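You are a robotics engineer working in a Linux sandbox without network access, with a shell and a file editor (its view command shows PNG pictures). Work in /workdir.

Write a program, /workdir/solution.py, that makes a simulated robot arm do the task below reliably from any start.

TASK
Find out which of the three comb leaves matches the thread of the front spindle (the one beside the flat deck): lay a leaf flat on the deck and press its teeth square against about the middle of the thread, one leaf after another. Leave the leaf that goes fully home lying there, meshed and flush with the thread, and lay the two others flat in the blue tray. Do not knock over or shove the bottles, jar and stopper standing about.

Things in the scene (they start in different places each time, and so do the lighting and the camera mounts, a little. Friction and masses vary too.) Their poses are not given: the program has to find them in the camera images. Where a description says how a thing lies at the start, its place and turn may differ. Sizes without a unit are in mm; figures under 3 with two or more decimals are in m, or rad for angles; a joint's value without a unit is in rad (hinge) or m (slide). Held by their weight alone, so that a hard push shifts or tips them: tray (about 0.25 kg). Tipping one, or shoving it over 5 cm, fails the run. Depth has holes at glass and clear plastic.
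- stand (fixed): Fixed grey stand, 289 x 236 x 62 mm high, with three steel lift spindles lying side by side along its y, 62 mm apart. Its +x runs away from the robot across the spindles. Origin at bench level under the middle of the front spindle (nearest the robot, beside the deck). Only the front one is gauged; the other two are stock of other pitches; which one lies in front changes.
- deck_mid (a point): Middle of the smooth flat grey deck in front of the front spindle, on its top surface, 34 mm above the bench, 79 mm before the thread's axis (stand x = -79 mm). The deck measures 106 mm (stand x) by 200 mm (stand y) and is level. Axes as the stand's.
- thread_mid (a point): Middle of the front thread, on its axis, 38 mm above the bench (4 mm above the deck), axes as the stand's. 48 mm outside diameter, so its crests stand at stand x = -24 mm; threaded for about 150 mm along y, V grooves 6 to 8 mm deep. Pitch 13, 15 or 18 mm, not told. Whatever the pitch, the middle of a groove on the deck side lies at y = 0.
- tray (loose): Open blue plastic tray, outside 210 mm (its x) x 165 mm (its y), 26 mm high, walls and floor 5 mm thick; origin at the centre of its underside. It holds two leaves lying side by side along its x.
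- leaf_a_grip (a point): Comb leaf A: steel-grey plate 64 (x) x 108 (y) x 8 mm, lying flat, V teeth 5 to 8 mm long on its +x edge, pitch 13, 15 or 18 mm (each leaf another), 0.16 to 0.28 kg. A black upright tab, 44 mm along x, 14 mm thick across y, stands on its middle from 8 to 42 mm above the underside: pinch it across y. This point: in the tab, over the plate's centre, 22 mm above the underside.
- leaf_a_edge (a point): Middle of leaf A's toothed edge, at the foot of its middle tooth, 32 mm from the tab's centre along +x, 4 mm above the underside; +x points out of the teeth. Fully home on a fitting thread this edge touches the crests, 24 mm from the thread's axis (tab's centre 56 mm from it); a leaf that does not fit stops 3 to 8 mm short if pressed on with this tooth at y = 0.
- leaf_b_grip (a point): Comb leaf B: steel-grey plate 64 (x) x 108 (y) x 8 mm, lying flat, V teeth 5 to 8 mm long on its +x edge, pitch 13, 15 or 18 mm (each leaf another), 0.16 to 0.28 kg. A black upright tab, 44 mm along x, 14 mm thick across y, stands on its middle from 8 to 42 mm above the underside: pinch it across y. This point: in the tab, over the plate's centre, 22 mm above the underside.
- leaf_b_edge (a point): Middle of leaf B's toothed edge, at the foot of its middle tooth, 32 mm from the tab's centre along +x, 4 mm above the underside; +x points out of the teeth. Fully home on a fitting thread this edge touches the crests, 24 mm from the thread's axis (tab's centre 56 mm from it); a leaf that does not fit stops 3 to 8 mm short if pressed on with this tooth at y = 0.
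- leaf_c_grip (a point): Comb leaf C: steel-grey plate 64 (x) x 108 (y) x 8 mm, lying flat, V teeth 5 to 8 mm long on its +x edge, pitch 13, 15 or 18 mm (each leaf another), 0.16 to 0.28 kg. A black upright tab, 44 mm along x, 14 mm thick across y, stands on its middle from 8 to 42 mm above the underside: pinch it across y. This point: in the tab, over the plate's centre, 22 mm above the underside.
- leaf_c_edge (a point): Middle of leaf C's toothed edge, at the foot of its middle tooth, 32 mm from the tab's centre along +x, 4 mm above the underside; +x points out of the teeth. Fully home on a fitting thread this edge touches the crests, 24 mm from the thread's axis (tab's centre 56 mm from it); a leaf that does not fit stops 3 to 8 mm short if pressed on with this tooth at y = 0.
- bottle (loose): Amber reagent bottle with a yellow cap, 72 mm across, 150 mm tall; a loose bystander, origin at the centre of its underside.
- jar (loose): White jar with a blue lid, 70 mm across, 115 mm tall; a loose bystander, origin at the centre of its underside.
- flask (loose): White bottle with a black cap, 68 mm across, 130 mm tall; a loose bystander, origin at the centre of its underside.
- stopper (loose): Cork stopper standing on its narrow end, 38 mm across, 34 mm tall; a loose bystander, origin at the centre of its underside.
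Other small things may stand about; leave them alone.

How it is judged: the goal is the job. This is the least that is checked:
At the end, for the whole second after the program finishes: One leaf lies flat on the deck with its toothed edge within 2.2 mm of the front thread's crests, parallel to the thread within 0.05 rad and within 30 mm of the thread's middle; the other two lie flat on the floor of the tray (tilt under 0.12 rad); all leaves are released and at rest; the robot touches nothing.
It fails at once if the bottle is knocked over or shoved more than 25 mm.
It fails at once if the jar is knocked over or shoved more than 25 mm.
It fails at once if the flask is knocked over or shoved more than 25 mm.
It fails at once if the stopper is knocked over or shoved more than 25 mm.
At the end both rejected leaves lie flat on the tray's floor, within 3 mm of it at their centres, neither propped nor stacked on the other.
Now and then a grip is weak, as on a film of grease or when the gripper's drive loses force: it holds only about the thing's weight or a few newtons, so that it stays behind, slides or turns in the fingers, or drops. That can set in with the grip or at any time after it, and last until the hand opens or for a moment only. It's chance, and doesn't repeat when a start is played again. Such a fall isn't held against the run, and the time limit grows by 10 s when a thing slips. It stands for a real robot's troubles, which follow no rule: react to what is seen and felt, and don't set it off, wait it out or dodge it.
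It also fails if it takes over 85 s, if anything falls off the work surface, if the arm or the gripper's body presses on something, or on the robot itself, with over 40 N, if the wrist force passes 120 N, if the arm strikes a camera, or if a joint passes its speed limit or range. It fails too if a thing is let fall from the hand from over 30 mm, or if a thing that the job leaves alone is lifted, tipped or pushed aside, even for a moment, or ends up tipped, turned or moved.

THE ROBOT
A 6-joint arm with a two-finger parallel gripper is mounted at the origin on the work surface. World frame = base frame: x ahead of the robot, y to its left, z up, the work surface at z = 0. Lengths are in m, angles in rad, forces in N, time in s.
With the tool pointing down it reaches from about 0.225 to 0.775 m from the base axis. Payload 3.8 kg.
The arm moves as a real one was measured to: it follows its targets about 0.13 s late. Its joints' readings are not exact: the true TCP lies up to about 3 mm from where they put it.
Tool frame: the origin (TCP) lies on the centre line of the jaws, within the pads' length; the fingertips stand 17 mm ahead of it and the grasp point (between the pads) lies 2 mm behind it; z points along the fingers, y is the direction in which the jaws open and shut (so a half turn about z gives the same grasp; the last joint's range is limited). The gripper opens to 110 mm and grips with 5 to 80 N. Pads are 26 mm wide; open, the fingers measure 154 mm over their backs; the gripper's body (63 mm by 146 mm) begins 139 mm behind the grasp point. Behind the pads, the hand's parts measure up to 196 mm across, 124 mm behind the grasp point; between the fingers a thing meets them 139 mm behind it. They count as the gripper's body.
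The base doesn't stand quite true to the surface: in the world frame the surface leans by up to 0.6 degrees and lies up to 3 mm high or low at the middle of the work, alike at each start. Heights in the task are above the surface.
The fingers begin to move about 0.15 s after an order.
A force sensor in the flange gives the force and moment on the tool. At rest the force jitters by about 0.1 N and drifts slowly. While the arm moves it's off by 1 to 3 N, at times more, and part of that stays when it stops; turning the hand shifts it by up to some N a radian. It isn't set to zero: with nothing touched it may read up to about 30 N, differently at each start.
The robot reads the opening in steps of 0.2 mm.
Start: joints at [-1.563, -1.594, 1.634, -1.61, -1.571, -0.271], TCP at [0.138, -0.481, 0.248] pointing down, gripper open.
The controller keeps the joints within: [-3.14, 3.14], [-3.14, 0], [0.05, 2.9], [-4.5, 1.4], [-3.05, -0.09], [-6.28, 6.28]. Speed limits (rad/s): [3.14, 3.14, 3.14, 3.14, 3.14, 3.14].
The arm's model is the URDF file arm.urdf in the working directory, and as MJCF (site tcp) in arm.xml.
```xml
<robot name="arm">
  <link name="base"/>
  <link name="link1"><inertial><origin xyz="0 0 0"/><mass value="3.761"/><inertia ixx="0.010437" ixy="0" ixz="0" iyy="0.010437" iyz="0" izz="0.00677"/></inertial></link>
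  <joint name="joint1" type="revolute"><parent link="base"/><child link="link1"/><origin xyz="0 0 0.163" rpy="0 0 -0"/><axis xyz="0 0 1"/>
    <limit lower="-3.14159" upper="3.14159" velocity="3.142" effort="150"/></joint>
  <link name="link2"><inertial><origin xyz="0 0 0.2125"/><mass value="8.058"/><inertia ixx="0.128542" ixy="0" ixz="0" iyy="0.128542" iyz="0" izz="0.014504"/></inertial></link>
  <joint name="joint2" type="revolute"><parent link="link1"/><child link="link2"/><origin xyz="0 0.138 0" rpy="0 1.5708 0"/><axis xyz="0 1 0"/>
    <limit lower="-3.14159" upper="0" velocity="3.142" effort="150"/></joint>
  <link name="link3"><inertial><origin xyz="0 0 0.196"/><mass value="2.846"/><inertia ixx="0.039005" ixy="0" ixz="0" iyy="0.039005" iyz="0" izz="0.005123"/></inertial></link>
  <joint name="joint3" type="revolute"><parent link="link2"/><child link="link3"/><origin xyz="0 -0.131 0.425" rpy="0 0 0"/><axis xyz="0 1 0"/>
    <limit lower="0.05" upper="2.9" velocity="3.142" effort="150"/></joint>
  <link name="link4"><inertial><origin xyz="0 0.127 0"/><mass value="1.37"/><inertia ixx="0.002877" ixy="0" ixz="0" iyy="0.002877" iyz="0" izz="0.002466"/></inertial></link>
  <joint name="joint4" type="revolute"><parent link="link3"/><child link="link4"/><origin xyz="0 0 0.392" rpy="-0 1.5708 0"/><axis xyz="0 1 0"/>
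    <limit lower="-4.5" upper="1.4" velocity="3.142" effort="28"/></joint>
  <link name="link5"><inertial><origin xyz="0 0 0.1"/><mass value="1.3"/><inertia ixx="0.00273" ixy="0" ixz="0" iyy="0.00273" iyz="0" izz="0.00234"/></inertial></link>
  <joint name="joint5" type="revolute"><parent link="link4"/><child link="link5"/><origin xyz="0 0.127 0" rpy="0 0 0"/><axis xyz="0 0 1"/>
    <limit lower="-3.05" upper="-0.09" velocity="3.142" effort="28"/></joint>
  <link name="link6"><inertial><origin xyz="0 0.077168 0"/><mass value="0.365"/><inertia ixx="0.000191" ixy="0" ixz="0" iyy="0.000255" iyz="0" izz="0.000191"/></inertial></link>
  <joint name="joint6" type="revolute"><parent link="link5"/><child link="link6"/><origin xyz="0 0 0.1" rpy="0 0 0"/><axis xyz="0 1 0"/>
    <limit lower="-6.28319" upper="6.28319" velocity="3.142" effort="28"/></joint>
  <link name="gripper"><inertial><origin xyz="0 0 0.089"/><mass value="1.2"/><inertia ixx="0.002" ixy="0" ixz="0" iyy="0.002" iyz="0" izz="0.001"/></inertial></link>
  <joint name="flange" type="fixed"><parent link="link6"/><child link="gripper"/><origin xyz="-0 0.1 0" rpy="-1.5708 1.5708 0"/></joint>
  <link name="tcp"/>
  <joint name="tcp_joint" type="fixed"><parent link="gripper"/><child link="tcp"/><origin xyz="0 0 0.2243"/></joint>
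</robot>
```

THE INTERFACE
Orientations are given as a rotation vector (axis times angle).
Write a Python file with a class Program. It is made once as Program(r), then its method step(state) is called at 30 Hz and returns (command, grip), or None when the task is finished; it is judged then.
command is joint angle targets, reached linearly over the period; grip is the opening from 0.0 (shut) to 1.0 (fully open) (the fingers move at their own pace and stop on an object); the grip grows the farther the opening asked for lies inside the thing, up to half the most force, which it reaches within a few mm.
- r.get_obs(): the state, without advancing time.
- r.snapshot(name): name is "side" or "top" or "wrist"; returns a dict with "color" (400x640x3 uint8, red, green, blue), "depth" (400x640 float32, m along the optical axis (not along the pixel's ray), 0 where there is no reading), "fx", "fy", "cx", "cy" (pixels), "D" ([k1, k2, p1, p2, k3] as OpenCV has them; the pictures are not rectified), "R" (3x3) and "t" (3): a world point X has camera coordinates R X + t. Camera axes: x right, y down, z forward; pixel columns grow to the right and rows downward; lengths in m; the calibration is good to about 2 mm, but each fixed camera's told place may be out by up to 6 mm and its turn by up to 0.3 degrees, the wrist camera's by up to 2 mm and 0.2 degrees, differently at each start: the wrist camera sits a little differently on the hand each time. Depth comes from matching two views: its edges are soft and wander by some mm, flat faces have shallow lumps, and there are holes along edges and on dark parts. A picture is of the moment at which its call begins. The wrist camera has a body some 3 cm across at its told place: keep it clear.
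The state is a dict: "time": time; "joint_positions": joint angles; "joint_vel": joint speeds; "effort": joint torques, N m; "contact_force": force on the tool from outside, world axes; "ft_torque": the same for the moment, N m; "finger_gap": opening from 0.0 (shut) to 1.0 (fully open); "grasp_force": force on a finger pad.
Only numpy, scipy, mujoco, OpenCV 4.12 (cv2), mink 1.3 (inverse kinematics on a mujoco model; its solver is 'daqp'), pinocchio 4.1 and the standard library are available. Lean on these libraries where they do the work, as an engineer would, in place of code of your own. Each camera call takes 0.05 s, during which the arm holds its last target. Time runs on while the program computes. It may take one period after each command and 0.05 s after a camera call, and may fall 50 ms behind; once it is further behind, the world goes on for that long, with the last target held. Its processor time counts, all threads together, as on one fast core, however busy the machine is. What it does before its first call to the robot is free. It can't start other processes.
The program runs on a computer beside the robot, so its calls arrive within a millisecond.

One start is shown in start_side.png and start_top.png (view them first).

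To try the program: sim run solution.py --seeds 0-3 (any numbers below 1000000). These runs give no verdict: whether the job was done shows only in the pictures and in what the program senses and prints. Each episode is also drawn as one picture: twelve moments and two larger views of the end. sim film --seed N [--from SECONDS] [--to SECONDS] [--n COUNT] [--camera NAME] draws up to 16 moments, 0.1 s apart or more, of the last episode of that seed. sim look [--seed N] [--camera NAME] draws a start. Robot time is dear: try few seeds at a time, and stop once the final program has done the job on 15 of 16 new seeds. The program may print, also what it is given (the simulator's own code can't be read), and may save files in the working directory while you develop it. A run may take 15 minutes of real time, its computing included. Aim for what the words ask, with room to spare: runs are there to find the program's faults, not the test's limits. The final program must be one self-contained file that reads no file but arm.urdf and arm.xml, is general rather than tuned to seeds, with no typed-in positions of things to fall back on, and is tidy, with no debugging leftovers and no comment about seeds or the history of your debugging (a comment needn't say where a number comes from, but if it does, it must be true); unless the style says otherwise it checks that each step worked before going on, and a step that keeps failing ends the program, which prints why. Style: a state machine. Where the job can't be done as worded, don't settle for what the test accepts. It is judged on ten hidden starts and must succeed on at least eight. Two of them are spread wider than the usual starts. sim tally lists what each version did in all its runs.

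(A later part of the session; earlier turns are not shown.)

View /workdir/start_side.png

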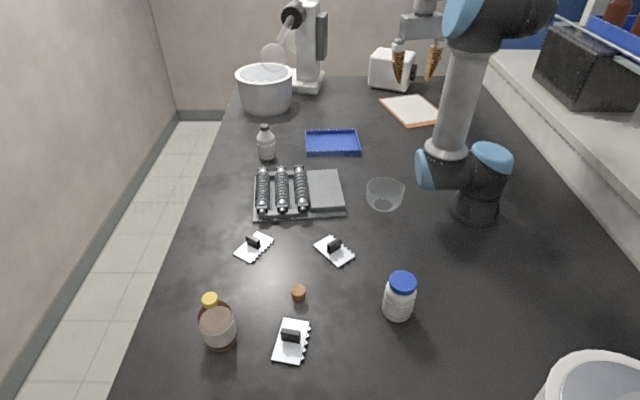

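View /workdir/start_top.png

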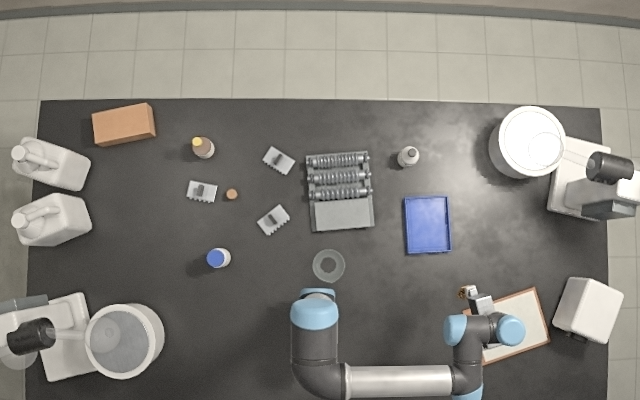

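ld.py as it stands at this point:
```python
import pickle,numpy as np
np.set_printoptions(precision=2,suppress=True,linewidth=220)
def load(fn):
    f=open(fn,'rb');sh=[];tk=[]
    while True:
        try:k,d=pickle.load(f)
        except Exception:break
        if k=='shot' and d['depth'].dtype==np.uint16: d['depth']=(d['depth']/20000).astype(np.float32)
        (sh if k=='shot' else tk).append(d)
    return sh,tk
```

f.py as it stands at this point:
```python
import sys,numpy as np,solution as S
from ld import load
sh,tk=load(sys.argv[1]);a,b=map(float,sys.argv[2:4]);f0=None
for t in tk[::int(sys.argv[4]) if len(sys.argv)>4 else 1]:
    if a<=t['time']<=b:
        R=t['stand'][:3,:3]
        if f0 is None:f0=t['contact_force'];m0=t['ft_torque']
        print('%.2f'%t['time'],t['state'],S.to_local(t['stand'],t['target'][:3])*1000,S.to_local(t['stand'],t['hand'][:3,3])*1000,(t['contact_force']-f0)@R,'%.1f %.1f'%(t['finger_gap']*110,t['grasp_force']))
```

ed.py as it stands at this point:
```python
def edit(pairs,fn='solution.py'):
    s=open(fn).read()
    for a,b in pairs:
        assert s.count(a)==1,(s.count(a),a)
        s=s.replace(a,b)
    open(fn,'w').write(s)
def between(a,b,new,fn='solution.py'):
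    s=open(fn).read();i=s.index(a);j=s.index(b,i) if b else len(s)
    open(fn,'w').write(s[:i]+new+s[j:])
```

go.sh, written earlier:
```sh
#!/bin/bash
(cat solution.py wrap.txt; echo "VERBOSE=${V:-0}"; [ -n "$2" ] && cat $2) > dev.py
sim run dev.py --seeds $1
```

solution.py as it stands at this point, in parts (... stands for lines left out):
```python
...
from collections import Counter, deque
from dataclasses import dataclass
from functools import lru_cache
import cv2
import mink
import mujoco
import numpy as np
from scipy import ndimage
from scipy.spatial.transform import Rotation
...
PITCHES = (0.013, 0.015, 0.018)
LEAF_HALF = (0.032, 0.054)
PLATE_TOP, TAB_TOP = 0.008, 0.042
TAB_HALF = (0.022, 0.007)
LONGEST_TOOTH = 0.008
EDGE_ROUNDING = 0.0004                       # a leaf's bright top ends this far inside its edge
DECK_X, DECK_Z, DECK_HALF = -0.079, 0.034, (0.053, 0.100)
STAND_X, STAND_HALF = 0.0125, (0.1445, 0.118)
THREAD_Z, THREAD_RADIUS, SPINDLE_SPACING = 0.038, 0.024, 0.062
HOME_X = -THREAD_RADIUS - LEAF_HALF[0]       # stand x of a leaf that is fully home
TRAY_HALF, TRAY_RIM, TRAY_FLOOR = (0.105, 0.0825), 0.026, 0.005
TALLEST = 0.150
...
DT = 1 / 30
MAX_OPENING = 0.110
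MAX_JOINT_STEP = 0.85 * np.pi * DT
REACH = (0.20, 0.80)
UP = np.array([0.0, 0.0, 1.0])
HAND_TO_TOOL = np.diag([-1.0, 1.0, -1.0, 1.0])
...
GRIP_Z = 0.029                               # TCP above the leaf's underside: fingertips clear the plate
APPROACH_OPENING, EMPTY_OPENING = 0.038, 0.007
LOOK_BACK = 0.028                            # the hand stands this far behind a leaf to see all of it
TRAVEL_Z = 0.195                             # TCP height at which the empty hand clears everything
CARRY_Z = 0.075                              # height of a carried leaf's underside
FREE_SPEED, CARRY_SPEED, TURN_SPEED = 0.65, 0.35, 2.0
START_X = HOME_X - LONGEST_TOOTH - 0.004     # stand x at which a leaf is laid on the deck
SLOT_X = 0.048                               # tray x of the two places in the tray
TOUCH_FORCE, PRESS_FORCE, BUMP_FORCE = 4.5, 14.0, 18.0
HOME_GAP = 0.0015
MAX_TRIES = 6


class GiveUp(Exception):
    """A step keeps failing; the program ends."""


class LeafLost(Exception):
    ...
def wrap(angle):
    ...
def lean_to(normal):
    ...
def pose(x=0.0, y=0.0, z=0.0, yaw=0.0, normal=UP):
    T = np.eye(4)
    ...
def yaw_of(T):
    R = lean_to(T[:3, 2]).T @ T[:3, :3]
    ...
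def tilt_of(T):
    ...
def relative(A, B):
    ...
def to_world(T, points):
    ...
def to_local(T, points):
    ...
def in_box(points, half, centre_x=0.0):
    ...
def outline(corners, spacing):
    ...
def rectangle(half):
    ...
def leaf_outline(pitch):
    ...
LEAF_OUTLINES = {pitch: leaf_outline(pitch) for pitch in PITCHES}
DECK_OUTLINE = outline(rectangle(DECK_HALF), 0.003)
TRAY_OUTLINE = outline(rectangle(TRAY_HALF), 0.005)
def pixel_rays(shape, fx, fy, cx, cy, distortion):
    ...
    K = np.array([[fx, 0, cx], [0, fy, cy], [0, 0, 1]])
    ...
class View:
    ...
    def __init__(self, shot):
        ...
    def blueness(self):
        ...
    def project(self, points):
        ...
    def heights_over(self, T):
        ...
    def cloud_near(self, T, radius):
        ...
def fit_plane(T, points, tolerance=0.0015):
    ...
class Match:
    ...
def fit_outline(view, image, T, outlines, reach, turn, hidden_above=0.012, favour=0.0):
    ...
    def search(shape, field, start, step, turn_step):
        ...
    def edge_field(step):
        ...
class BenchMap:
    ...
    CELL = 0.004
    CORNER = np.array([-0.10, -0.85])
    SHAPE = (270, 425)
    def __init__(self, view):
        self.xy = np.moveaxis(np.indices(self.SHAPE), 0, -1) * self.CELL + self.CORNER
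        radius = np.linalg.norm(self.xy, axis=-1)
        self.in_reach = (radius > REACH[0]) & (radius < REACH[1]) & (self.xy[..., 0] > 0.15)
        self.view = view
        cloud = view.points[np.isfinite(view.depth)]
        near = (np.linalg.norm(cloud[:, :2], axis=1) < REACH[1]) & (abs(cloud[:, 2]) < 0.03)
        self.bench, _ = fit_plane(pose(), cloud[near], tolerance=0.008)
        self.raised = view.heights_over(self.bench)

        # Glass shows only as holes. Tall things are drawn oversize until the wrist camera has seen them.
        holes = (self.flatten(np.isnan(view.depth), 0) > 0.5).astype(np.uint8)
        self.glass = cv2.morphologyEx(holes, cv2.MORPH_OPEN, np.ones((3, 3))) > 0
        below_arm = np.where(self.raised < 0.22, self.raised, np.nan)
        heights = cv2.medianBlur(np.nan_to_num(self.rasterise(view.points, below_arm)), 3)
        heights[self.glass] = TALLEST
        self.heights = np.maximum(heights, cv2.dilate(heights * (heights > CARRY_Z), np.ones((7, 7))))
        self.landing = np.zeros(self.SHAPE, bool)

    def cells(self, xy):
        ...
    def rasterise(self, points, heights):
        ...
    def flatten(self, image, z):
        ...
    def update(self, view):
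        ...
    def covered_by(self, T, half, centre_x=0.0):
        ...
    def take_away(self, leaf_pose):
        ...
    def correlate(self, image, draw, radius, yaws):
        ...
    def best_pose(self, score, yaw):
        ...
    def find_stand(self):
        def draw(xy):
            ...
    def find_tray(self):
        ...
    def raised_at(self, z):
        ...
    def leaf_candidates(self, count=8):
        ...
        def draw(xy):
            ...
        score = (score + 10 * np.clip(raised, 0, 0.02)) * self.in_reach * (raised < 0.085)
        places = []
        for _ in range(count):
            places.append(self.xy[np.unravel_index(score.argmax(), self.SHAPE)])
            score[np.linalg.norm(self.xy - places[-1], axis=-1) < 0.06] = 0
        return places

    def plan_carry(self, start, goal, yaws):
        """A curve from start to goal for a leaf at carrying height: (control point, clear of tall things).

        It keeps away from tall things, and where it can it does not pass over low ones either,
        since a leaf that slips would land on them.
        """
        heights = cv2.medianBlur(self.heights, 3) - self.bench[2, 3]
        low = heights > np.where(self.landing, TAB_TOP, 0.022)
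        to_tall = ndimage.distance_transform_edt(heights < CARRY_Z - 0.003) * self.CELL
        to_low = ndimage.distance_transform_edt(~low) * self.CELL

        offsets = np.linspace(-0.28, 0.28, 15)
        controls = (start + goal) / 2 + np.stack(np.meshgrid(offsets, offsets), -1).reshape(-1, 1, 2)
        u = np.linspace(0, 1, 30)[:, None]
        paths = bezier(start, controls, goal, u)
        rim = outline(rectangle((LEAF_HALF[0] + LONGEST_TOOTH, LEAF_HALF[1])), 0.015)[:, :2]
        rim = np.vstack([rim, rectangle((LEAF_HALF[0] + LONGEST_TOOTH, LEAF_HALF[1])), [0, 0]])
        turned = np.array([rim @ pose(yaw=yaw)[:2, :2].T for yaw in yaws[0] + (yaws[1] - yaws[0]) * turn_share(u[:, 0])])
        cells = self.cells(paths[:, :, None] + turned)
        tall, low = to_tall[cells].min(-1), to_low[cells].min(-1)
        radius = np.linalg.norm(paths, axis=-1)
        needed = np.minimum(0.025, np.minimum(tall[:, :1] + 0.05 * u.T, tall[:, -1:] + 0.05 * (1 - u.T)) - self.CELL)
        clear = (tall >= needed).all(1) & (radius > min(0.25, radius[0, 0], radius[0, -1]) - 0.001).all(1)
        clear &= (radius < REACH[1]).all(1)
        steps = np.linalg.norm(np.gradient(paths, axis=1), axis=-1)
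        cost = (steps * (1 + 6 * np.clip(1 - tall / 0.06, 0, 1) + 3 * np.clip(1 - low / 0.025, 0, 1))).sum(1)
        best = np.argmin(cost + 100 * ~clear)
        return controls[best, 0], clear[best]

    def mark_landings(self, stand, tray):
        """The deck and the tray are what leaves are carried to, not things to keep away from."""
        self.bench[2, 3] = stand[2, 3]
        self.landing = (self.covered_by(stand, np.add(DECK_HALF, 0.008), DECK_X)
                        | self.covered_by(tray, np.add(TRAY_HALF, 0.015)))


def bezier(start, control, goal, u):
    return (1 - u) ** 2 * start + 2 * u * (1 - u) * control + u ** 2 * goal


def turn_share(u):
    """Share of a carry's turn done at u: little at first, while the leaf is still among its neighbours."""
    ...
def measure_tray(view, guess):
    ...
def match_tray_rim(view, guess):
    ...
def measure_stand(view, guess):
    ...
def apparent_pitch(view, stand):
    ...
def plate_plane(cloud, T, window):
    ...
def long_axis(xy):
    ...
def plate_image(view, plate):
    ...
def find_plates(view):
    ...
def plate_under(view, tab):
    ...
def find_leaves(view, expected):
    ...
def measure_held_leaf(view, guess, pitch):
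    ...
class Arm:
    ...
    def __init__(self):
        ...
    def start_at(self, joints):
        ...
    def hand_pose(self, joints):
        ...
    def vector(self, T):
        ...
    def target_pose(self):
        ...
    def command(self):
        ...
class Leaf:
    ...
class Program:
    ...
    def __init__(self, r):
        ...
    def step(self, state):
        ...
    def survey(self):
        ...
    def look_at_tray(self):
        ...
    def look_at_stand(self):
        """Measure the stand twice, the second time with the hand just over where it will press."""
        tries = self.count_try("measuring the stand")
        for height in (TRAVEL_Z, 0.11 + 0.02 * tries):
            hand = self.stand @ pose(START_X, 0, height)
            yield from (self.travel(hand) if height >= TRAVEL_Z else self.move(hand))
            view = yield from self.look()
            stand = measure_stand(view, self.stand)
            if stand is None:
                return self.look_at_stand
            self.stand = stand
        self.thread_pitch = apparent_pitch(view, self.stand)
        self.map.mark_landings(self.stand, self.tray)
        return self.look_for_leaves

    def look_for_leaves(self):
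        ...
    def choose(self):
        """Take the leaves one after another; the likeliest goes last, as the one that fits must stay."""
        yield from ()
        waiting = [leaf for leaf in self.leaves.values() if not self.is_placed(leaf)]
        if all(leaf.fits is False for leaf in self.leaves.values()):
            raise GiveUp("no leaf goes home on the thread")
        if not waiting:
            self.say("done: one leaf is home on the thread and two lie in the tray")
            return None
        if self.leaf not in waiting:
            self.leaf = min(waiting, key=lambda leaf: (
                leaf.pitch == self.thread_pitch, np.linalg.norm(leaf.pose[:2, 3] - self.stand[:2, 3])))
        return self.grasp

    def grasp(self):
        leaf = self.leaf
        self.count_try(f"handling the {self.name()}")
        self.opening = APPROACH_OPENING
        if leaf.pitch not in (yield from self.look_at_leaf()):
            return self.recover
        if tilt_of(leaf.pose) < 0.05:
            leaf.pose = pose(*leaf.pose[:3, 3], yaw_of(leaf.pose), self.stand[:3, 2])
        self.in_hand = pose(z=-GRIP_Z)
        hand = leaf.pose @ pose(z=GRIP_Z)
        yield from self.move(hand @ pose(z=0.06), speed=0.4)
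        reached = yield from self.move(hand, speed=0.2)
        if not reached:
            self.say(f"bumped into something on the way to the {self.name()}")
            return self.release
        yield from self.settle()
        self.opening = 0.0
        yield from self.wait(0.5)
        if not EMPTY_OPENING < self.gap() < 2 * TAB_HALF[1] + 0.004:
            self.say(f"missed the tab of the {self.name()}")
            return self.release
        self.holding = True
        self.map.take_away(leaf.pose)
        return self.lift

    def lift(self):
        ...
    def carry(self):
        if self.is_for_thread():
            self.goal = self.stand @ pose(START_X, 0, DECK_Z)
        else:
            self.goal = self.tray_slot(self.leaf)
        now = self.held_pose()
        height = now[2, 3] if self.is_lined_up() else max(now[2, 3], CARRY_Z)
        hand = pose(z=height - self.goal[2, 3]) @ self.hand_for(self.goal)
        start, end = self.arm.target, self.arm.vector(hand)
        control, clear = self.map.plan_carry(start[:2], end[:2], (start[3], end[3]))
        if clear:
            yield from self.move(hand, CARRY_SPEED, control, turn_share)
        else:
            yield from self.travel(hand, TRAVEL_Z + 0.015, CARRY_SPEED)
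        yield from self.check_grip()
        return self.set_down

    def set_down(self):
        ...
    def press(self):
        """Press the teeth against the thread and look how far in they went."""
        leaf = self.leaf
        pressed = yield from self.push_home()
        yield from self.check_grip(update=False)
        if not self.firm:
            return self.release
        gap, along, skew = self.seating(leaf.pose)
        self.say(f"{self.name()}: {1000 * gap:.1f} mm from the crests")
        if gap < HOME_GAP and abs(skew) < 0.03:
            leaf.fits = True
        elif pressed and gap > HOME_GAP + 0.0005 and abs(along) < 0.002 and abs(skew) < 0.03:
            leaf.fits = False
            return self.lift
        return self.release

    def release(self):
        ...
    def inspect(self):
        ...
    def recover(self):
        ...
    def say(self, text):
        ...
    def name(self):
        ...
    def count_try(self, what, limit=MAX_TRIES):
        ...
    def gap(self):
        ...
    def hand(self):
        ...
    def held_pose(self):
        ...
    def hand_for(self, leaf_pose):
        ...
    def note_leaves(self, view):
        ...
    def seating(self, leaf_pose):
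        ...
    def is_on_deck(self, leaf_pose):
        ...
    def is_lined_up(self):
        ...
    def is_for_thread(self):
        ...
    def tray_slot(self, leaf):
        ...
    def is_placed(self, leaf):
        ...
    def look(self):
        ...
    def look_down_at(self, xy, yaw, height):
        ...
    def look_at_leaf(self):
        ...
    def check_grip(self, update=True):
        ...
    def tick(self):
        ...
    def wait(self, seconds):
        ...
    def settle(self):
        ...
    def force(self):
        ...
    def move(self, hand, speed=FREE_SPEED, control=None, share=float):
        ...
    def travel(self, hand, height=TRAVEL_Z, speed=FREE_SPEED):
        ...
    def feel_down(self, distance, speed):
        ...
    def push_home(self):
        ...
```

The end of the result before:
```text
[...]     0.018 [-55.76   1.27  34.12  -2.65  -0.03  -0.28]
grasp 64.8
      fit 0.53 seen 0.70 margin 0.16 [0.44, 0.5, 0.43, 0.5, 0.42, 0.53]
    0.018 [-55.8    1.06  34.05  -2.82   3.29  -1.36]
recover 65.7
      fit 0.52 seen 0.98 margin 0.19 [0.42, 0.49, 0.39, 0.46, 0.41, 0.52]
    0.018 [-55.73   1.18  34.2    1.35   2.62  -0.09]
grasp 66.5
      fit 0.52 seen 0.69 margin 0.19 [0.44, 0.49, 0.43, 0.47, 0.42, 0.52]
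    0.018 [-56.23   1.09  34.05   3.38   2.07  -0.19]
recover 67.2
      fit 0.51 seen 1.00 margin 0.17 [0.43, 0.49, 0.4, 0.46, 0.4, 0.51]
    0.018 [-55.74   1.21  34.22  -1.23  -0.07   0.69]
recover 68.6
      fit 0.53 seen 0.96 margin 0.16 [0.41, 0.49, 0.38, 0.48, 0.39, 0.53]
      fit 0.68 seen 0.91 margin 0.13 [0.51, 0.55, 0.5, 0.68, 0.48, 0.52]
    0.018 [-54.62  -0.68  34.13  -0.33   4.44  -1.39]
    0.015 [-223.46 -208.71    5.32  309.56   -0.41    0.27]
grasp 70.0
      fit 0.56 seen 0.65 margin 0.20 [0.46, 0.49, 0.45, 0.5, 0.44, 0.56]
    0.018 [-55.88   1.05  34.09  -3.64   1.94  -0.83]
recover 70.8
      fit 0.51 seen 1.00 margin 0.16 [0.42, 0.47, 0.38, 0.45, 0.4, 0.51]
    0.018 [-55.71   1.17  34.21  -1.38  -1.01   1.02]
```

```bash
cd /workdir; rm data/r_*.old 2>/dev/null; V=1 ./go.sh 4-6
```

```text
seed 4: ran (56.59 s, 0.26 s of it while the program computed)
  peaks (forces smoothed over 0.04 s; joint_speed as a share of its limit): {'wrist_N': 20.32, 'joint_speed': 0.85}
  printed:
    data/r_1715365103.pkl
    [ 16.9 s] 18 mm leaf: 6.5 mm from the crests
    [ 34.6 s] 15 mm leaf: 5.0 mm from the crests
    [ 53.6 s] 13 mm leaf: 0.5 mm from the crests
    [ 55.2 s] 13 mm leaf let go: 0.3 mm from the crests, skew 0.000 rad
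    [ 55.2 s] done: one leaf is home on the thread and two lie in the tray
    survey@0.0 look_at_tray@0.0 look_at_stand@1.6 look_for_leaves@4.0 grasp@5.6 lift@9.9 carry@10.7 set_down@13.8 press@15.4 lift@16.9 carry@17.7 set_down@20.1 release@21.8 inspect@22.6 grasp@23.5 lift@27.7 carry@28.6 set_down@31.5 press@32.9 lift@34.6 carry@35.5 set_down@37.6 release@39.3 inspect@40.0 grasp@40.9 lift@45.3 carry@46.2 set_down@49.5 press@51.1 release@53.6 inspect@54.4 choose@55.2
    thread 0.013 [(0.018, False, [43.9, 0.8, 4.6]), (0.013, True, [0.3, 0.4, 0.0]), (0.015, False, [-52.0, 0.1, 5.4])]
seed 5: ran (51.66 s, 0.21 s of it while the program computed)
  peaks (forces smoothed over 0.04 s; joint_speed as a share of its limit): {'wrist_N': 18.22, 'joint_speed': 0.78}
  printed:
    data/r_1714932429.pkl
    [ 16.8 s] 13 mm leaf: 4.0 mm from the crests
    [ 32.5 s] 18 mm leaf: 6.5 mm from the crests
    [ 48.7 s] 15 mm leaf: 1.0 mm from the crests
    [ 50.3 s] 15 mm leaf let go: 0.4 mm from the crests, skew -0.001 rad
    [ 50.3 s] done: one leaf is home on the thread and two lie in the tray
    survey@0.0 look_at_tray@0.0 look_at_stand@1.7 look_for_leaves@4.0 grasp@6.9 lift@10.6 carry@11.4 set_down@13.6 press@15.1 lift@16.8 carry@17.7 set_down@19.4 release@21.2 inspect@21.9 grasp@22.8 lift@26.7 carry@27.6 set_down@29.7 press@31.2 lift@32.5 carry@33.4 set_down@35.2 release@36.9 inspect@37.7 grasp@38.6 lift@42.1 carry@43.0 set_down@44.9 press@46.4 release@48.7 inspect@49.5 choose@50.3
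    thread 0.015 [(0.018, False, [44.5, -0.1, 4.8]), (0.015, True, [0.4, 0.4, -0.7]), (0.013, False, [-49.5, 1.9, 4.2])]
seed 6: ran (57.86 s, 0.28 s of it while the program computed)
  peaks (forces smoothed over 0.04 s; joint_speed as a share of its limit): {'wrist_N': 16.95, 'joint_speed': 0.61}
  printed:
    data/r_1714990252.pkl
    [ 18.7 s] 13 mm leaf: 3.4 mm from the crests
    [ 36.5 s] 15 mm leaf: 4.8 mm from the crests
    [ 54.9 s] 18 mm leaf: 0.3 mm from the crests
    [ 56.5 s] 18 mm leaf let go: 0.3 mm from the crests, skew -0.002 rad
    [ 56.5 s] done: one leaf is home on the thread and two lie in the tray
    survey@0.0 look_at_tray@0.0 look_at_stand@1.6 look_for_leaves@4.0 grasp@6.7 lift@11.2 carry@12.0 set_down@15.3 press@16.8 lift@18.7 carry@19.6 set_down@21.7 release@23.1 inspect@23.9 grasp@24.8 lift@29.1 carry@30.0 set_down@33.5 press@34.9 lift@36.5 carry@37.4 set_down@39.4 release@40.9 inspect@41.7 grasp@42.6 lift@46.9 carry@47.8 set_down@50.9 press@52.3 release@54.9 inspect@55.7 choose@56.5
    thread 0.018 [(0.015, False, [44.1, -0.1, 5.4]), (0.013, False, [-52.3, -0.4, 5.7]), (0.018, True, [0.3, 1.1, -2.3])]
seed 4 drawn, picture: /workdir/pics/film_11_4.png
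seed 5 drawn, picture: /workdir/pics/film_11_5.png
seed 6 drawn, picture: /workdir/pics/film_11_6.png
3 run
```

View /workdir/pics/film_11_4.png

```bash
cd /workdir; cat > p.py <<'E'
import sys,cv2,numpy as np,solution as S
from ld import load
ims=[]
for fn in sys.argv[1:]:
    sh,tk=load(fn);m=S.BenchMap(S.View(sh[0]))
    for s in sh[1:]:
        if s['state']=='lift':break
        if not s['holding'] and s['hand'][2,3]>.185: m.update(S.View(s))
    im=cv2.resize(cv2.applyColorMap(np.clip(m.heights/.15*255,0,255).astype(np.uint8),cv2.COLORMAP_TURBO),None,fx=3,fy=3,interpolation=0)
    c=[t for t in tk if t['state']=='carry']
    print(fn,'max carry z',max(t['hand'][2,3] for t in c))
    for t in c[::5]:
        P=S.to_world(t['hand'],np.c_[S.rectangle((.036,.054)),np.zeros(4)])
        cv2.polylines(im,[(((P[:,:2]-m.CORNER)/m.CELL+.5)*3)[:,::-1].astype(np.int32)],True,(255,255,255) if t['hand'][2,3]<.15 else (0,0,255),1)
    ims.append(im[::-1,::-1][:680,180:1100])
    q=np.array([t['joint_vel'] for t in tk]);i,j=np.unravel_index(abs(q).argmax(),q.shape);print('  vmax',q[i],tk[i]['state'],tk[i]['time'])
if len(ims)%2: ims.append(ims[0]*0)
cv2.imwrite('pics/m.png',np.vstack([np.hstack(ims[i:i+2]) for i in range(0,len(ims),2)]))
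E
python3 p.py data/r_1715365103.pkl data/r_1714932429.pkl data/r_1714990252.pkl; python3 f.py data/r_1714932429.pkl 47.5 49 2;  python3 v.py data/r_1714932429.pkl carry,press,inspect 44 60; python3 p.py data/r_1715365103.pkl data/r_1714932429.pkl data/r_1714990252.pkl >/dev/null
```

View /workdir/pics/m.png

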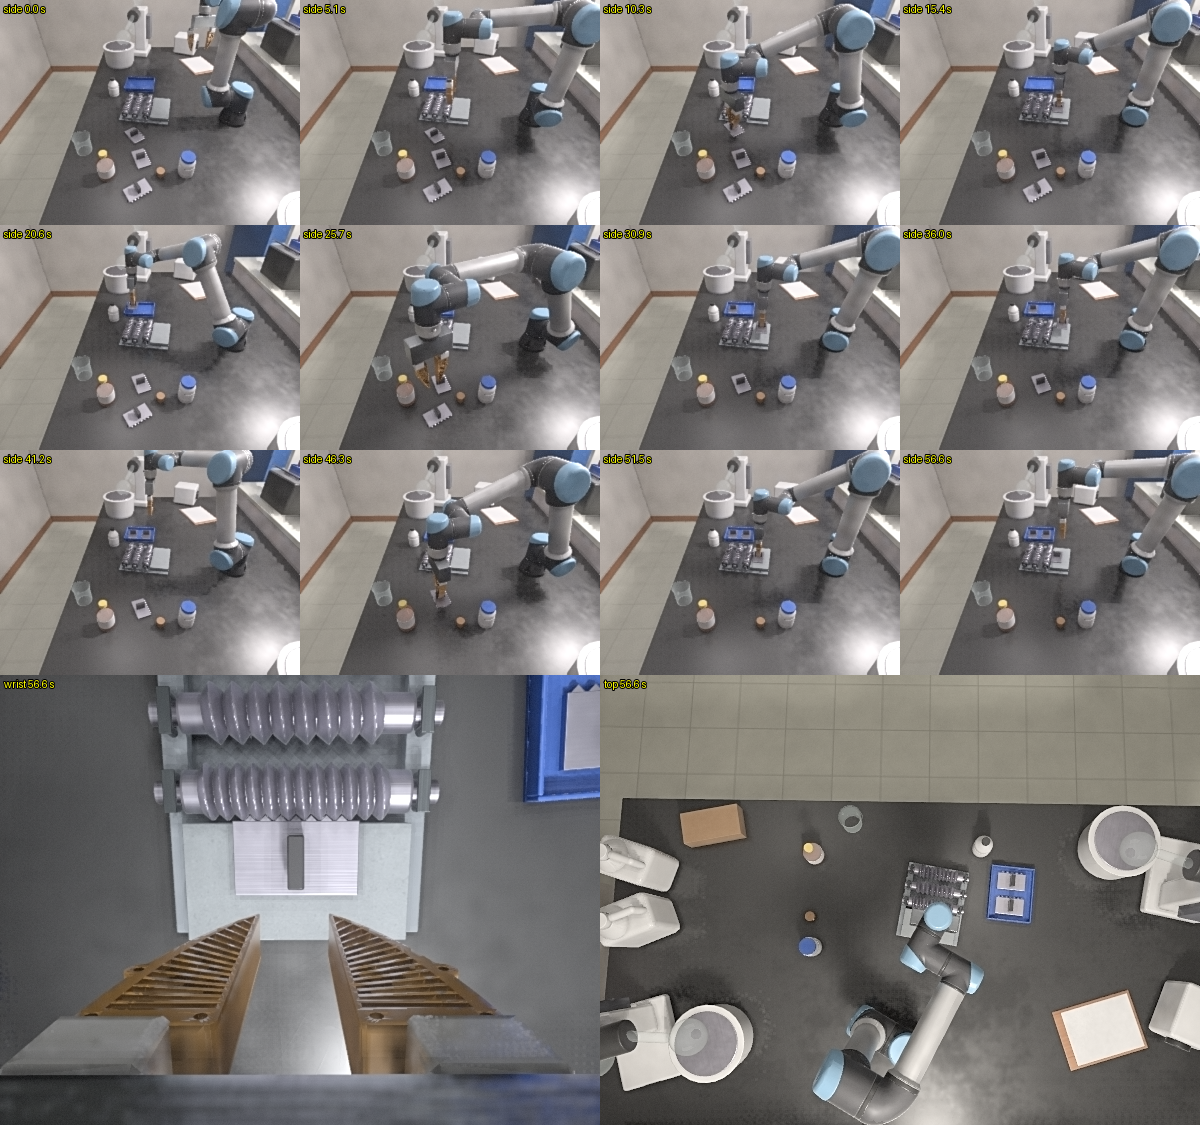

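```text
data/r_1715365103.pkl max carry z 0.10462274995336016
  vmax [ 0.84  0.4  -0.47  0.07  0.    2.66] grasp 42.5417
data/r_1714932429.pkl max carry z 0.10487618746859723
  vmax [-0.53 -0.13  0.16 -0.02 -0.   -2.46] carry 12.475
data/r_1714990252.pkl max carry z 0.1040230633662691
  vmax [ 0.07 -0.03  0.09 -0.07  0.   -1.91] grasp 7.8917
47.56 press [-58.8    0.07  63.4 ] [-59.85   0.04  63.44] [0. 0. 0.] 11.8 40.0
47.62 press [-58.34   0.07  63.4 ] [-59.4    0.03  63.45] [-0.25 -0.08  0.01] 11.8 40.0
47.69 press [-57.88   0.07  63.4 ] [-58.93   0.04  63.43] [-0.32 -0.02  0.07] 11.8 40.0
47.76 press [-57.41   0.07  63.4 ] [-58.47   0.03  63.45] [-0.15 -0.17  0.04] 11.8 40.0
47.83 press [-56.95   0.07  63.4 ] [-58.01   0.03  63.44] [-0.11 -0.07 -0.31] 11.8 40.0
47.89 press [-56.49   0.07  63.4 ] [-57.55   0.04  63.42] [-0.16  0.25 -0.18] 11.8 40.0
47.96 press [-56.02   0.07  63.4 ] [-57.09   0.05  63.45] [-0.35 -0.16 -0.07] 11.8 40.0
48.02 press [-55.57   0.07  63.4 ] [-56.62   0.05  63.45] [-0.38 -0.11 -0.31] 11.8 40.0
48.09 press [-55.14   0.07  63.4 ] [-56.21   0.05  63.44] [-2.43  0.39  1.86] 11.8 40.0
48.16 press [-54.86   0.07  63.4 ] [-56.02   0.09  63.43] [-6.14  0.72  4.44] 11.8 40.0
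48.23 press [-54.67   0.08  63.4 ] [-55.88   0.12  63.4 ] [-8.94  0.92  6.09] 11.8 40.0
48.29 press [-54.55   0.11  63.4 ] [-55.78   0.14  63.4 ] [-11.17   1.07   7.62] 11.8 40.0
48.36 press [-54.49   0.11  63.4 ] [-55.7    0.14  63.39] [-12.43   0.63   8.55] 11.8 40.0
48.42 press [-54.46   0.11  63.4 ] [-55.63   0.14  63.42] [-13.61   0.76   9.26] 11.8 40.0
48.49 press [-54.44   0.11  63.4 ] [-55.62   0.14  63.39] [-13.7    0.53   9.3 ] 11.8 40.0
48.56 press [-54.44   0.11  63.4 ] [-55.59   0.16  63.4 ] [-14.1    0.7    9.53] 11.8 40.0
48.62 press [-54.44   0.11  63.4 ] [-55.59   0.14  63.42] [-14.37   0.82   9.61] 11.8 40.0
48.69 release [-54.44   0.11  63.4 ] [-55.59   0.13  63.42] [-14.08   0.66   9.69] 11.8 40.0
48.81 release [-54.44   0.11  63.4 ] [-55.59   0.14  63.42] [-14.44   0.51   9.88] 11.8 40.0
48.88 release [-54.44   0.11  63.4 ] [-55.58   0.16  63.42] [-13.96   0.7    9.86] 11.8 40.0
48.94 release [-54.44   0.11  63.4 ] [-54.87   0.16  63.49] [ 0.51 -1.15 -1.15] 21.0 0.0
survey@0.0 look_at_tray@0.0 look_at_stand@1.7 look_for_leaves@4.0 grasp@6.9 lift@10.6 carry@11.4 set_down@13.6 press@15.1 lift@16.8 carry@17.7 set_down@19.4 release@21.2 inspect@21.9 grasp@22.8 lift@26.7 carry@27.6 set_down@29.7 press@31.2 lift@32.5 carry@33.4 set_down@35.2 release@36.9 inspect@37.7 grasp@38.6 lift@42.1 carry@43.0 set_down@44.9 press@46.4 release@48.7 inspect@49.5 choose@50.3 
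44.9 carry hand [ -0.85  -0.06 -29.52  -1.5    3.25  -1.25] stand [-69.17   0.14  76.96   0.23   3.9   -1.44]
48.7 press hand [ -1.37  -0.   -29.33  -4.5    8.18   0.91] stand [-57.04   0.12  34.09  -3.11  10.95   1.02]
50.3 inspect 0.015 stand [-56.35   0.33  34.42  -0.53  -3.95   3.05]
50.3 inspect 0.013 stand [-126.76 -290.82    5.73   59.29    6.51    7.5 ]
```

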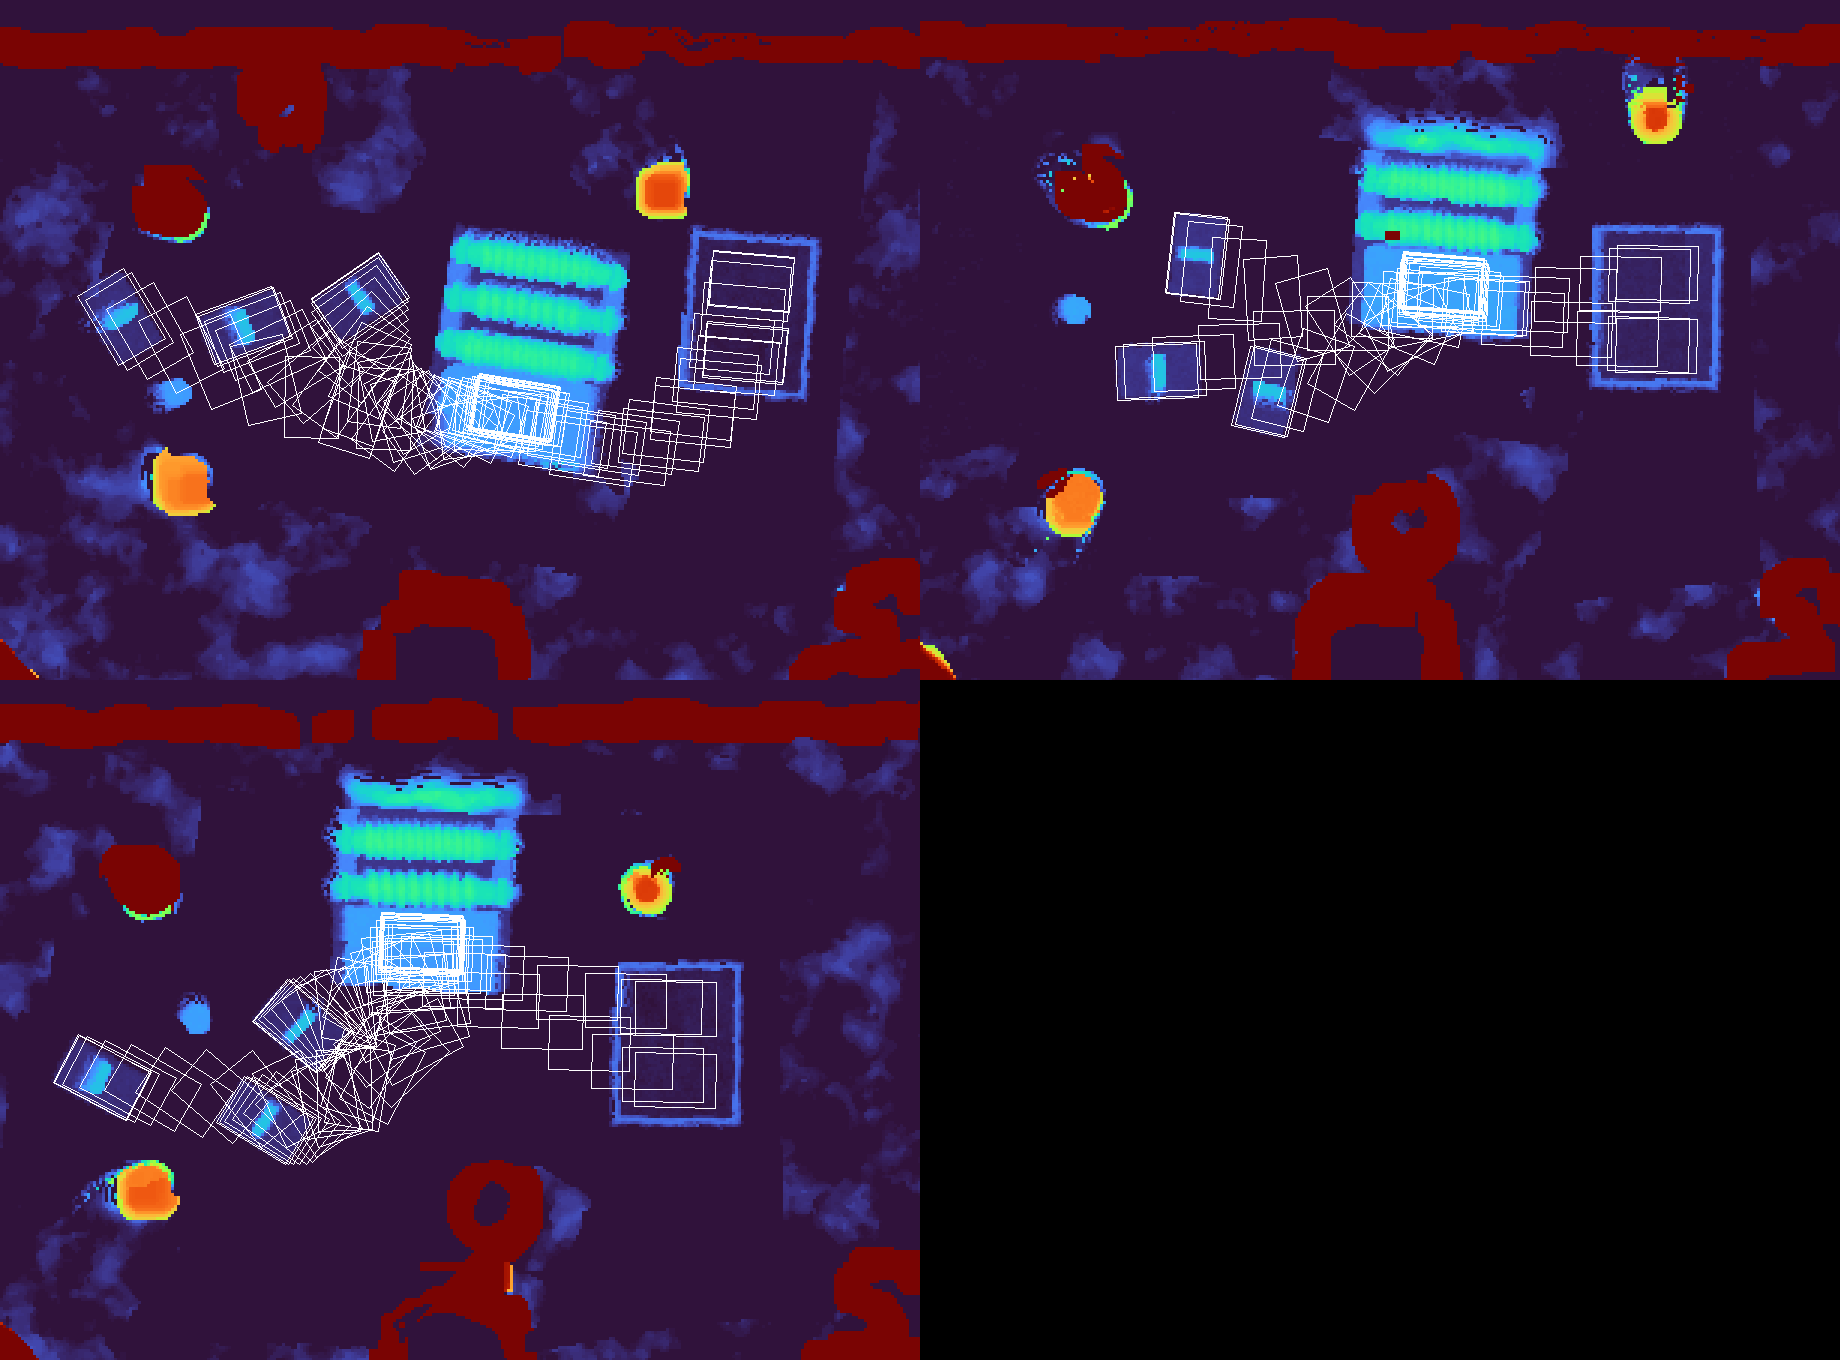

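```bash
cd /workdir; cat > e3.py <<'E'
from ed import *
edit([
("HOME_GAP = 0.0015\n","HOME_GAP, SHORT_GAP = 0.0015, 0.0021         # home under the first, stopped short over the second\n"),
("        self.landing = np.zeros(self.SHAPE, bool)\n","        self.landing = self.sturdy = np.zeros(self.SHAPE, bool)\n"),
("    def plan_carry(self, start, goal, yaws):","    def plan_carry(self, start, goal, yaws, leaf_poses):"),
("""        to_tall = ndimage.distance_transform_edt(heights < CARRY_Z - 0.003) * self.CELL
        to_low = ndimage.distance_transform_edt(~low) * self.CELL
""","""        sturdy = np.any([self.sturdy] + [self.covered_by(T, LEAF_HALF) for T in leaf_poses], axis=0)
        distances = [ndimage.distance_transform_edt(~things) * self.CELL
                     for things in (heights > CARRY_Z - 0.003, low & ~sturdy, low)]
"""),
("        tall, low = to_tall[cells].min(-1), to_low[cells].min(-1)\n","        tall, bystander, low = [distance[cells].min(-1) for distance in distances]\n"),
("""        cost = (steps * (1 + 6 * np.clip(1 - tall / 0.06, 0, 1) + 3 * np.clip(1 - low / 0.025, 0, 1))).sum(1)
""","""        risk = 15 * np.clip(1 - bystander / 0.05, 0, 1) ** 2 + 3 * np.clip(1 - low / 0.025, 0, 1)
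        cost = (steps * (1 + risk)).sum(1)
"""),
("""        It keeps away from tall things, and where it can it does not pass over low ones either,
        since a leaf that slips would land on them.""","""        It keeps away from tall things, and where it can it does not pass over low ones either,
        least of all bystanders, since a leaf that slips would land on them."""),
("self.map.plan_carry(start[:2], end[:2], (start[3], end[3]))","self.map.plan_carry(start[:2], end[:2], (start[3], end[3]),\n                                             [leaf.pose for leaf in self.leaves.values()])"),
("self.map.mark_landings(","self.map.mark("),
("""        if gap < HOME_GAP and abs(skew) < 0.03:
            leaf.fits = True
        elif pressed and gap > HOME_GAP + 0.0005 and abs(along) < 0.002 and abs(skew) < 0.03:
            leaf.fits = False
            return self.lift
        return self.release
""","""        if abs(skew) > 0.03 or abs(along) > 0.003:
            return self.release
        if gap < (SHORT_GAP if pressed else HOME_GAP):
            leaf.fits = True
        elif pressed and any(other.fits is None for other in self.leaves.values() if other is not leaf):
            leaf.fits = False
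            return self.lift
        return self.release
"""),
('''        """Press the teeth against the thread and look how far in they went."""''','''        """Press the teeth against the thread and look how far in they went.

        A leaf is tried afresh if the press was not firm and square, or if it is the last one left.
        """'''),
("""        if all(leaf.fits is False for leaf in self.leaves.values()):
            raise GiveUp("no leaf goes home on the thread")
""",""),
("        self.count_try(f\"handling the {self.name()}\")\n","        self.count_try(f\"getting the {self.name()} {'home on the thread' if self.is_for_thread() else 'into the tray'}\")\n"),
])
between("    def mark_landings(","def bezier(",'''    def mark(self, stand, tray):
        """Enter the measured stand and tray. Depth holes on them are not glass."""
        self.bench[2, 3] = stand[2, 3]
        on_tray = self.covered_by(tray, np.add(TRAY_HALF, 0.008))
        self.landing = on_tray | self.covered_by(stand, np.add(DECK_HALF, 0.008), DECK_X)
        self.sturdy = on_tray | self.covered_by(stand, np.add(STAND_HALF, 0.008), STAND_X)
        self.glass &= ~self.sturdy
        self.heights[self.sturdy] = np.minimum(self.heights[self.sturdy], stand[2, 3] + THREAD_Z + THREAD_RADIUS)


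''')
E
python3 e3.py
cat > inj.txt <<'E'
_B2 = Program
class Program(_B2):
    def __init__(s, r):
        super().__init__(r); s.todo = list(FAULTS); s.until = -1; s.weak = None
    def step(s, st):
        out = super().step(st)
        if out is None: return out
        q, g = out; n = s.action.__name__; t = st['time']
        if not s.holding: s.weak = None
        if s.todo and s.holding and s.weak is None and t > s.until + 1:
            k = s.todo[0]; p = s.hand()[:3, 3]; hit = False
            if k == 'deckedge' and n == 'carry' and s.is_for_thread() and to_local(s.stand, p)[1] < .145: hit = True; s.until = t + .25
            if k == 'rim' and n == 'carry' and not s.is_for_thread() and in_box(to_local(s.tray, p), np.add(TRAY_HALF, .03)): hit = True; s.until = t + .25
            if k == 'mid' and n == 'carry' and abs(st['joint_vel']).max() > .45: hit = True; s.until = t + .25
            if k == 'behind' and n == 'lift': hit = True; s.weak = .0139
            if k == 'behind_deck' and n == 'lift' and s.leaf.fits is False: hit = True; s.weak = .0139
            if k == 'press' and n == 'press': hit = True; s.weak = .0138
            if k == 'lastpress' and n == 'press' and s.leaf.pitch == s.thread_pitch: hit = True; s.weak = .0138
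            if hit: print('  inject', k, round(t, 1)); s.todo.pop(0)
        if t < s.until: g = .022 / .11
        if s.weak and (st['grasp_force'] > .05 or t < s.tw + .3): g = s.weak / .11
        if not s.weak: s.tw = t
        return q, g
E
(cat inj.txt; echo "FAULTS=['deckedge','rim']") > i1.txt; V=1 ./go.sh 7-8 i1.txt;  (cat inj.txt; echo "FAULTS=['press','behind_deck']") > i2.txt; V=1 ./go.sh 9 i2.txt
```

```text
seed 7: ran (73.69 s, 0.39 s of it while the program computed)
  peaks (forces smoothed over 0.04 s; joint_speed as a share of its limit): {'wrist_N': 17.64, 'joint_speed': 0.84}
  printed:
    data/r_1906759634.pkl
      inject deckedge 10.3
    [ 10.8 s] the 13 mm leaf slipped out of the fingers
    [ 23.7 s] the 13 mm leaf has shifted in the fingers
    [ 31.7 s] 13 mm leaf: 4.2 mm from the crests
      inject rim 33.8
    [ 34.3 s] the 13 mm leaf slipped out of the fingers
    [ 54.2 s] 15 mm leaf: 5.1 mm from the crests
    [ 70.7 s] 18 mm leaf: 0.5 mm from the crests
    [ 72.3 s] 18 mm leaf let go: 0.9 mm from the crests, skew 0.008 rad
    [ 72.3 s] done: one leaf is home on the thread and two lie in the tray
    survey@0.0 look_at_tray@0.0 look_at_stand@1.6 look_for_leaves@3.8 grasp@5.6 lift@8.9 carry@9.7 recover@10.8 grasp@13.5 lift@16.7 carry@17.6 set_down@18.6 press@20.1 release@23.7 inspect@24.5 grasp@25.3 lift@27.6 carry@28.3 set_down@28.7 press@29.9 lift@31.7 carry@32.6 recover@34.3 grasp@35.5 lift@38.2 carry@38.9 set_down@39.8 release@41.5 inspect@42.2 grasp@43.2 lift@47.3 carry@48.1 set_down@51.1 press@52.6 lift@54.2 carry@55.2 set_down@56.9 release@58.6 inspect@59.4 grasp@60.3 lift@63.9 carry@64.7 set_down@66.9 press@68.4 release@70.7 inspect@71.5 choose@72.3
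    thread 0.018 [(0.018, True, [0.9, 0.9, 8.0]), (0.013, False, [-52.4, -1.0, 4.9]), (0.015, False, [44.0, -0.6, 4.8])]
seed 8: ran (60.48 s, 0.07 s of it while the program computed)
  peaks (forces smoothed over 0.04 s; joint_speed as a share of its limit): {'wrist_N': 18.36, 'joint_speed': 0.57}
  printed:
    data/r_1906725963.pkl
      inject deckedge 12.0
    [ 12.5 s] the 13 mm leaf slipped out of the fingers
    [ 20.8 s] 13 mm leaf: 3.8 mm from the crests
      inject rim 22.8
    [ 23.3 s] the 13 mm leaf slipped out of the fingers
    [ 29.0 s] the 15 mm leaf slipped out of the fingers
    [ 39.5 s] 15 mm leaf: 5.2 mm from the crests
    [ 57.5 s] 18 mm leaf: 0.2 mm from the crests
    [ 59.1 s] 18 mm leaf let go: 0.3 mm from the crests, skew 0.002 rad
    [ 59.1 s] done: one leaf is home on the thread and two lie in the tray
    survey@0.0 look_at_tray@0.0 look_at_stand@1.4 look_for_leaves@4.1 grasp@7.3 lift@10.2 carry@11.1 recover@12.5 grasp@13.7 lift@16.3 carry@16.8 set_down@17.6 press@18.9 lift@20.8 carry@21.7 recover@23.3 grasp@24.5 lift@28.6 recover@29.0 grasp@30.3 lift@32.8 carry@33.7 set_down@36.5 press@37.9 lift@39.5 carry@40.4 set_down@42.1 release@43.9 inspect@44.6 grasp@45.5 lift@49.8 carry@50.6 set_down@53.6 press@55.1 release@57.5 inspect@58.3 choose@59.1
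    thread 0.018 [(0.018, True, [0.3, 0.9, 1.5]), (0.013, False, [-47.5, 8.8, 4.8]), (0.015, False, [45.3, 1.8, 4.8])]
seed 7 drawn, picture: /workdir/pics/film_13_7.png
seed 8 drawn, picture: /workdir/pics/film_13_8.png
2 run
seed 9: ran (74.03 s, 0.23 s of it while the program computed)
  peaks (forces smoothed over 0.04 s; joint_speed as a share of its limit): {'wrist_N': 16.81, 'joint_speed': 0.85}
  printed:
    data/r_2091444511.pkl
      inject press 15.9
    [ 19.1 s] the 15 mm leaf has shifted in the fingers
    [ 27.2 s] 15 mm leaf: 4.7 mm from the crests
      inject behind_deck 27.2
    [ 28.0 s] the 15 mm leaf slipped out of the fingers
    [ 49.7 s] 18 mm leaf: 6.1 mm from the crests
    [ 59.9 s] the 13 mm leaf slipped out of the fingers
    [ 71.0 s] 13 mm leaf: 0.2 mm from the crests
    [ 72.6 s] 13 mm leaf let go: -0.2 mm from the crests, skew -0.001 rad
    [ 72.6 s] done: one leaf is home on the thread and two lie in the tray
    survey@0.0 look_at_tray@0.0 look_at_stand@1.6 look_for_leaves@4.0 grasp@7.0 lift@11.0 carry@11.8 set_down@14.5 press@15.9 release@19.1 inspect@19.9 grasp@20.8 lift@23.1 carry@23.8 set_down@24.2 press@25.4 lift@27.2 recover@28.0 grasp@29.2 lift@31.7 carry@32.4 set_down@34.0 release@35.6 inspect@36.4 grasp@37.3 lift@42.0 carry@42.8 set_down@46.7 press@48.2 lift@49.7 carry@50.5 set_down@52.2 release@53.8 inspect@54.5 grasp@55.5 lift@59.5 recover@59.9 grasp@61.2 lift@63.9 carry@64.7 set_down@67.1 press@68.5 release@71.0 inspect@71.8 choose@72.6
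    thread 0.013 [(0.015, False, [-49.6, -1.2, 4.7]), (0.018, False, [46.3, -0.2, 4.4]), (0.013, True, [-0.2, 0.2, -0.6])]
seed 9 drawn, picture: /workdir/pics/film_14_9.png
1 run
```

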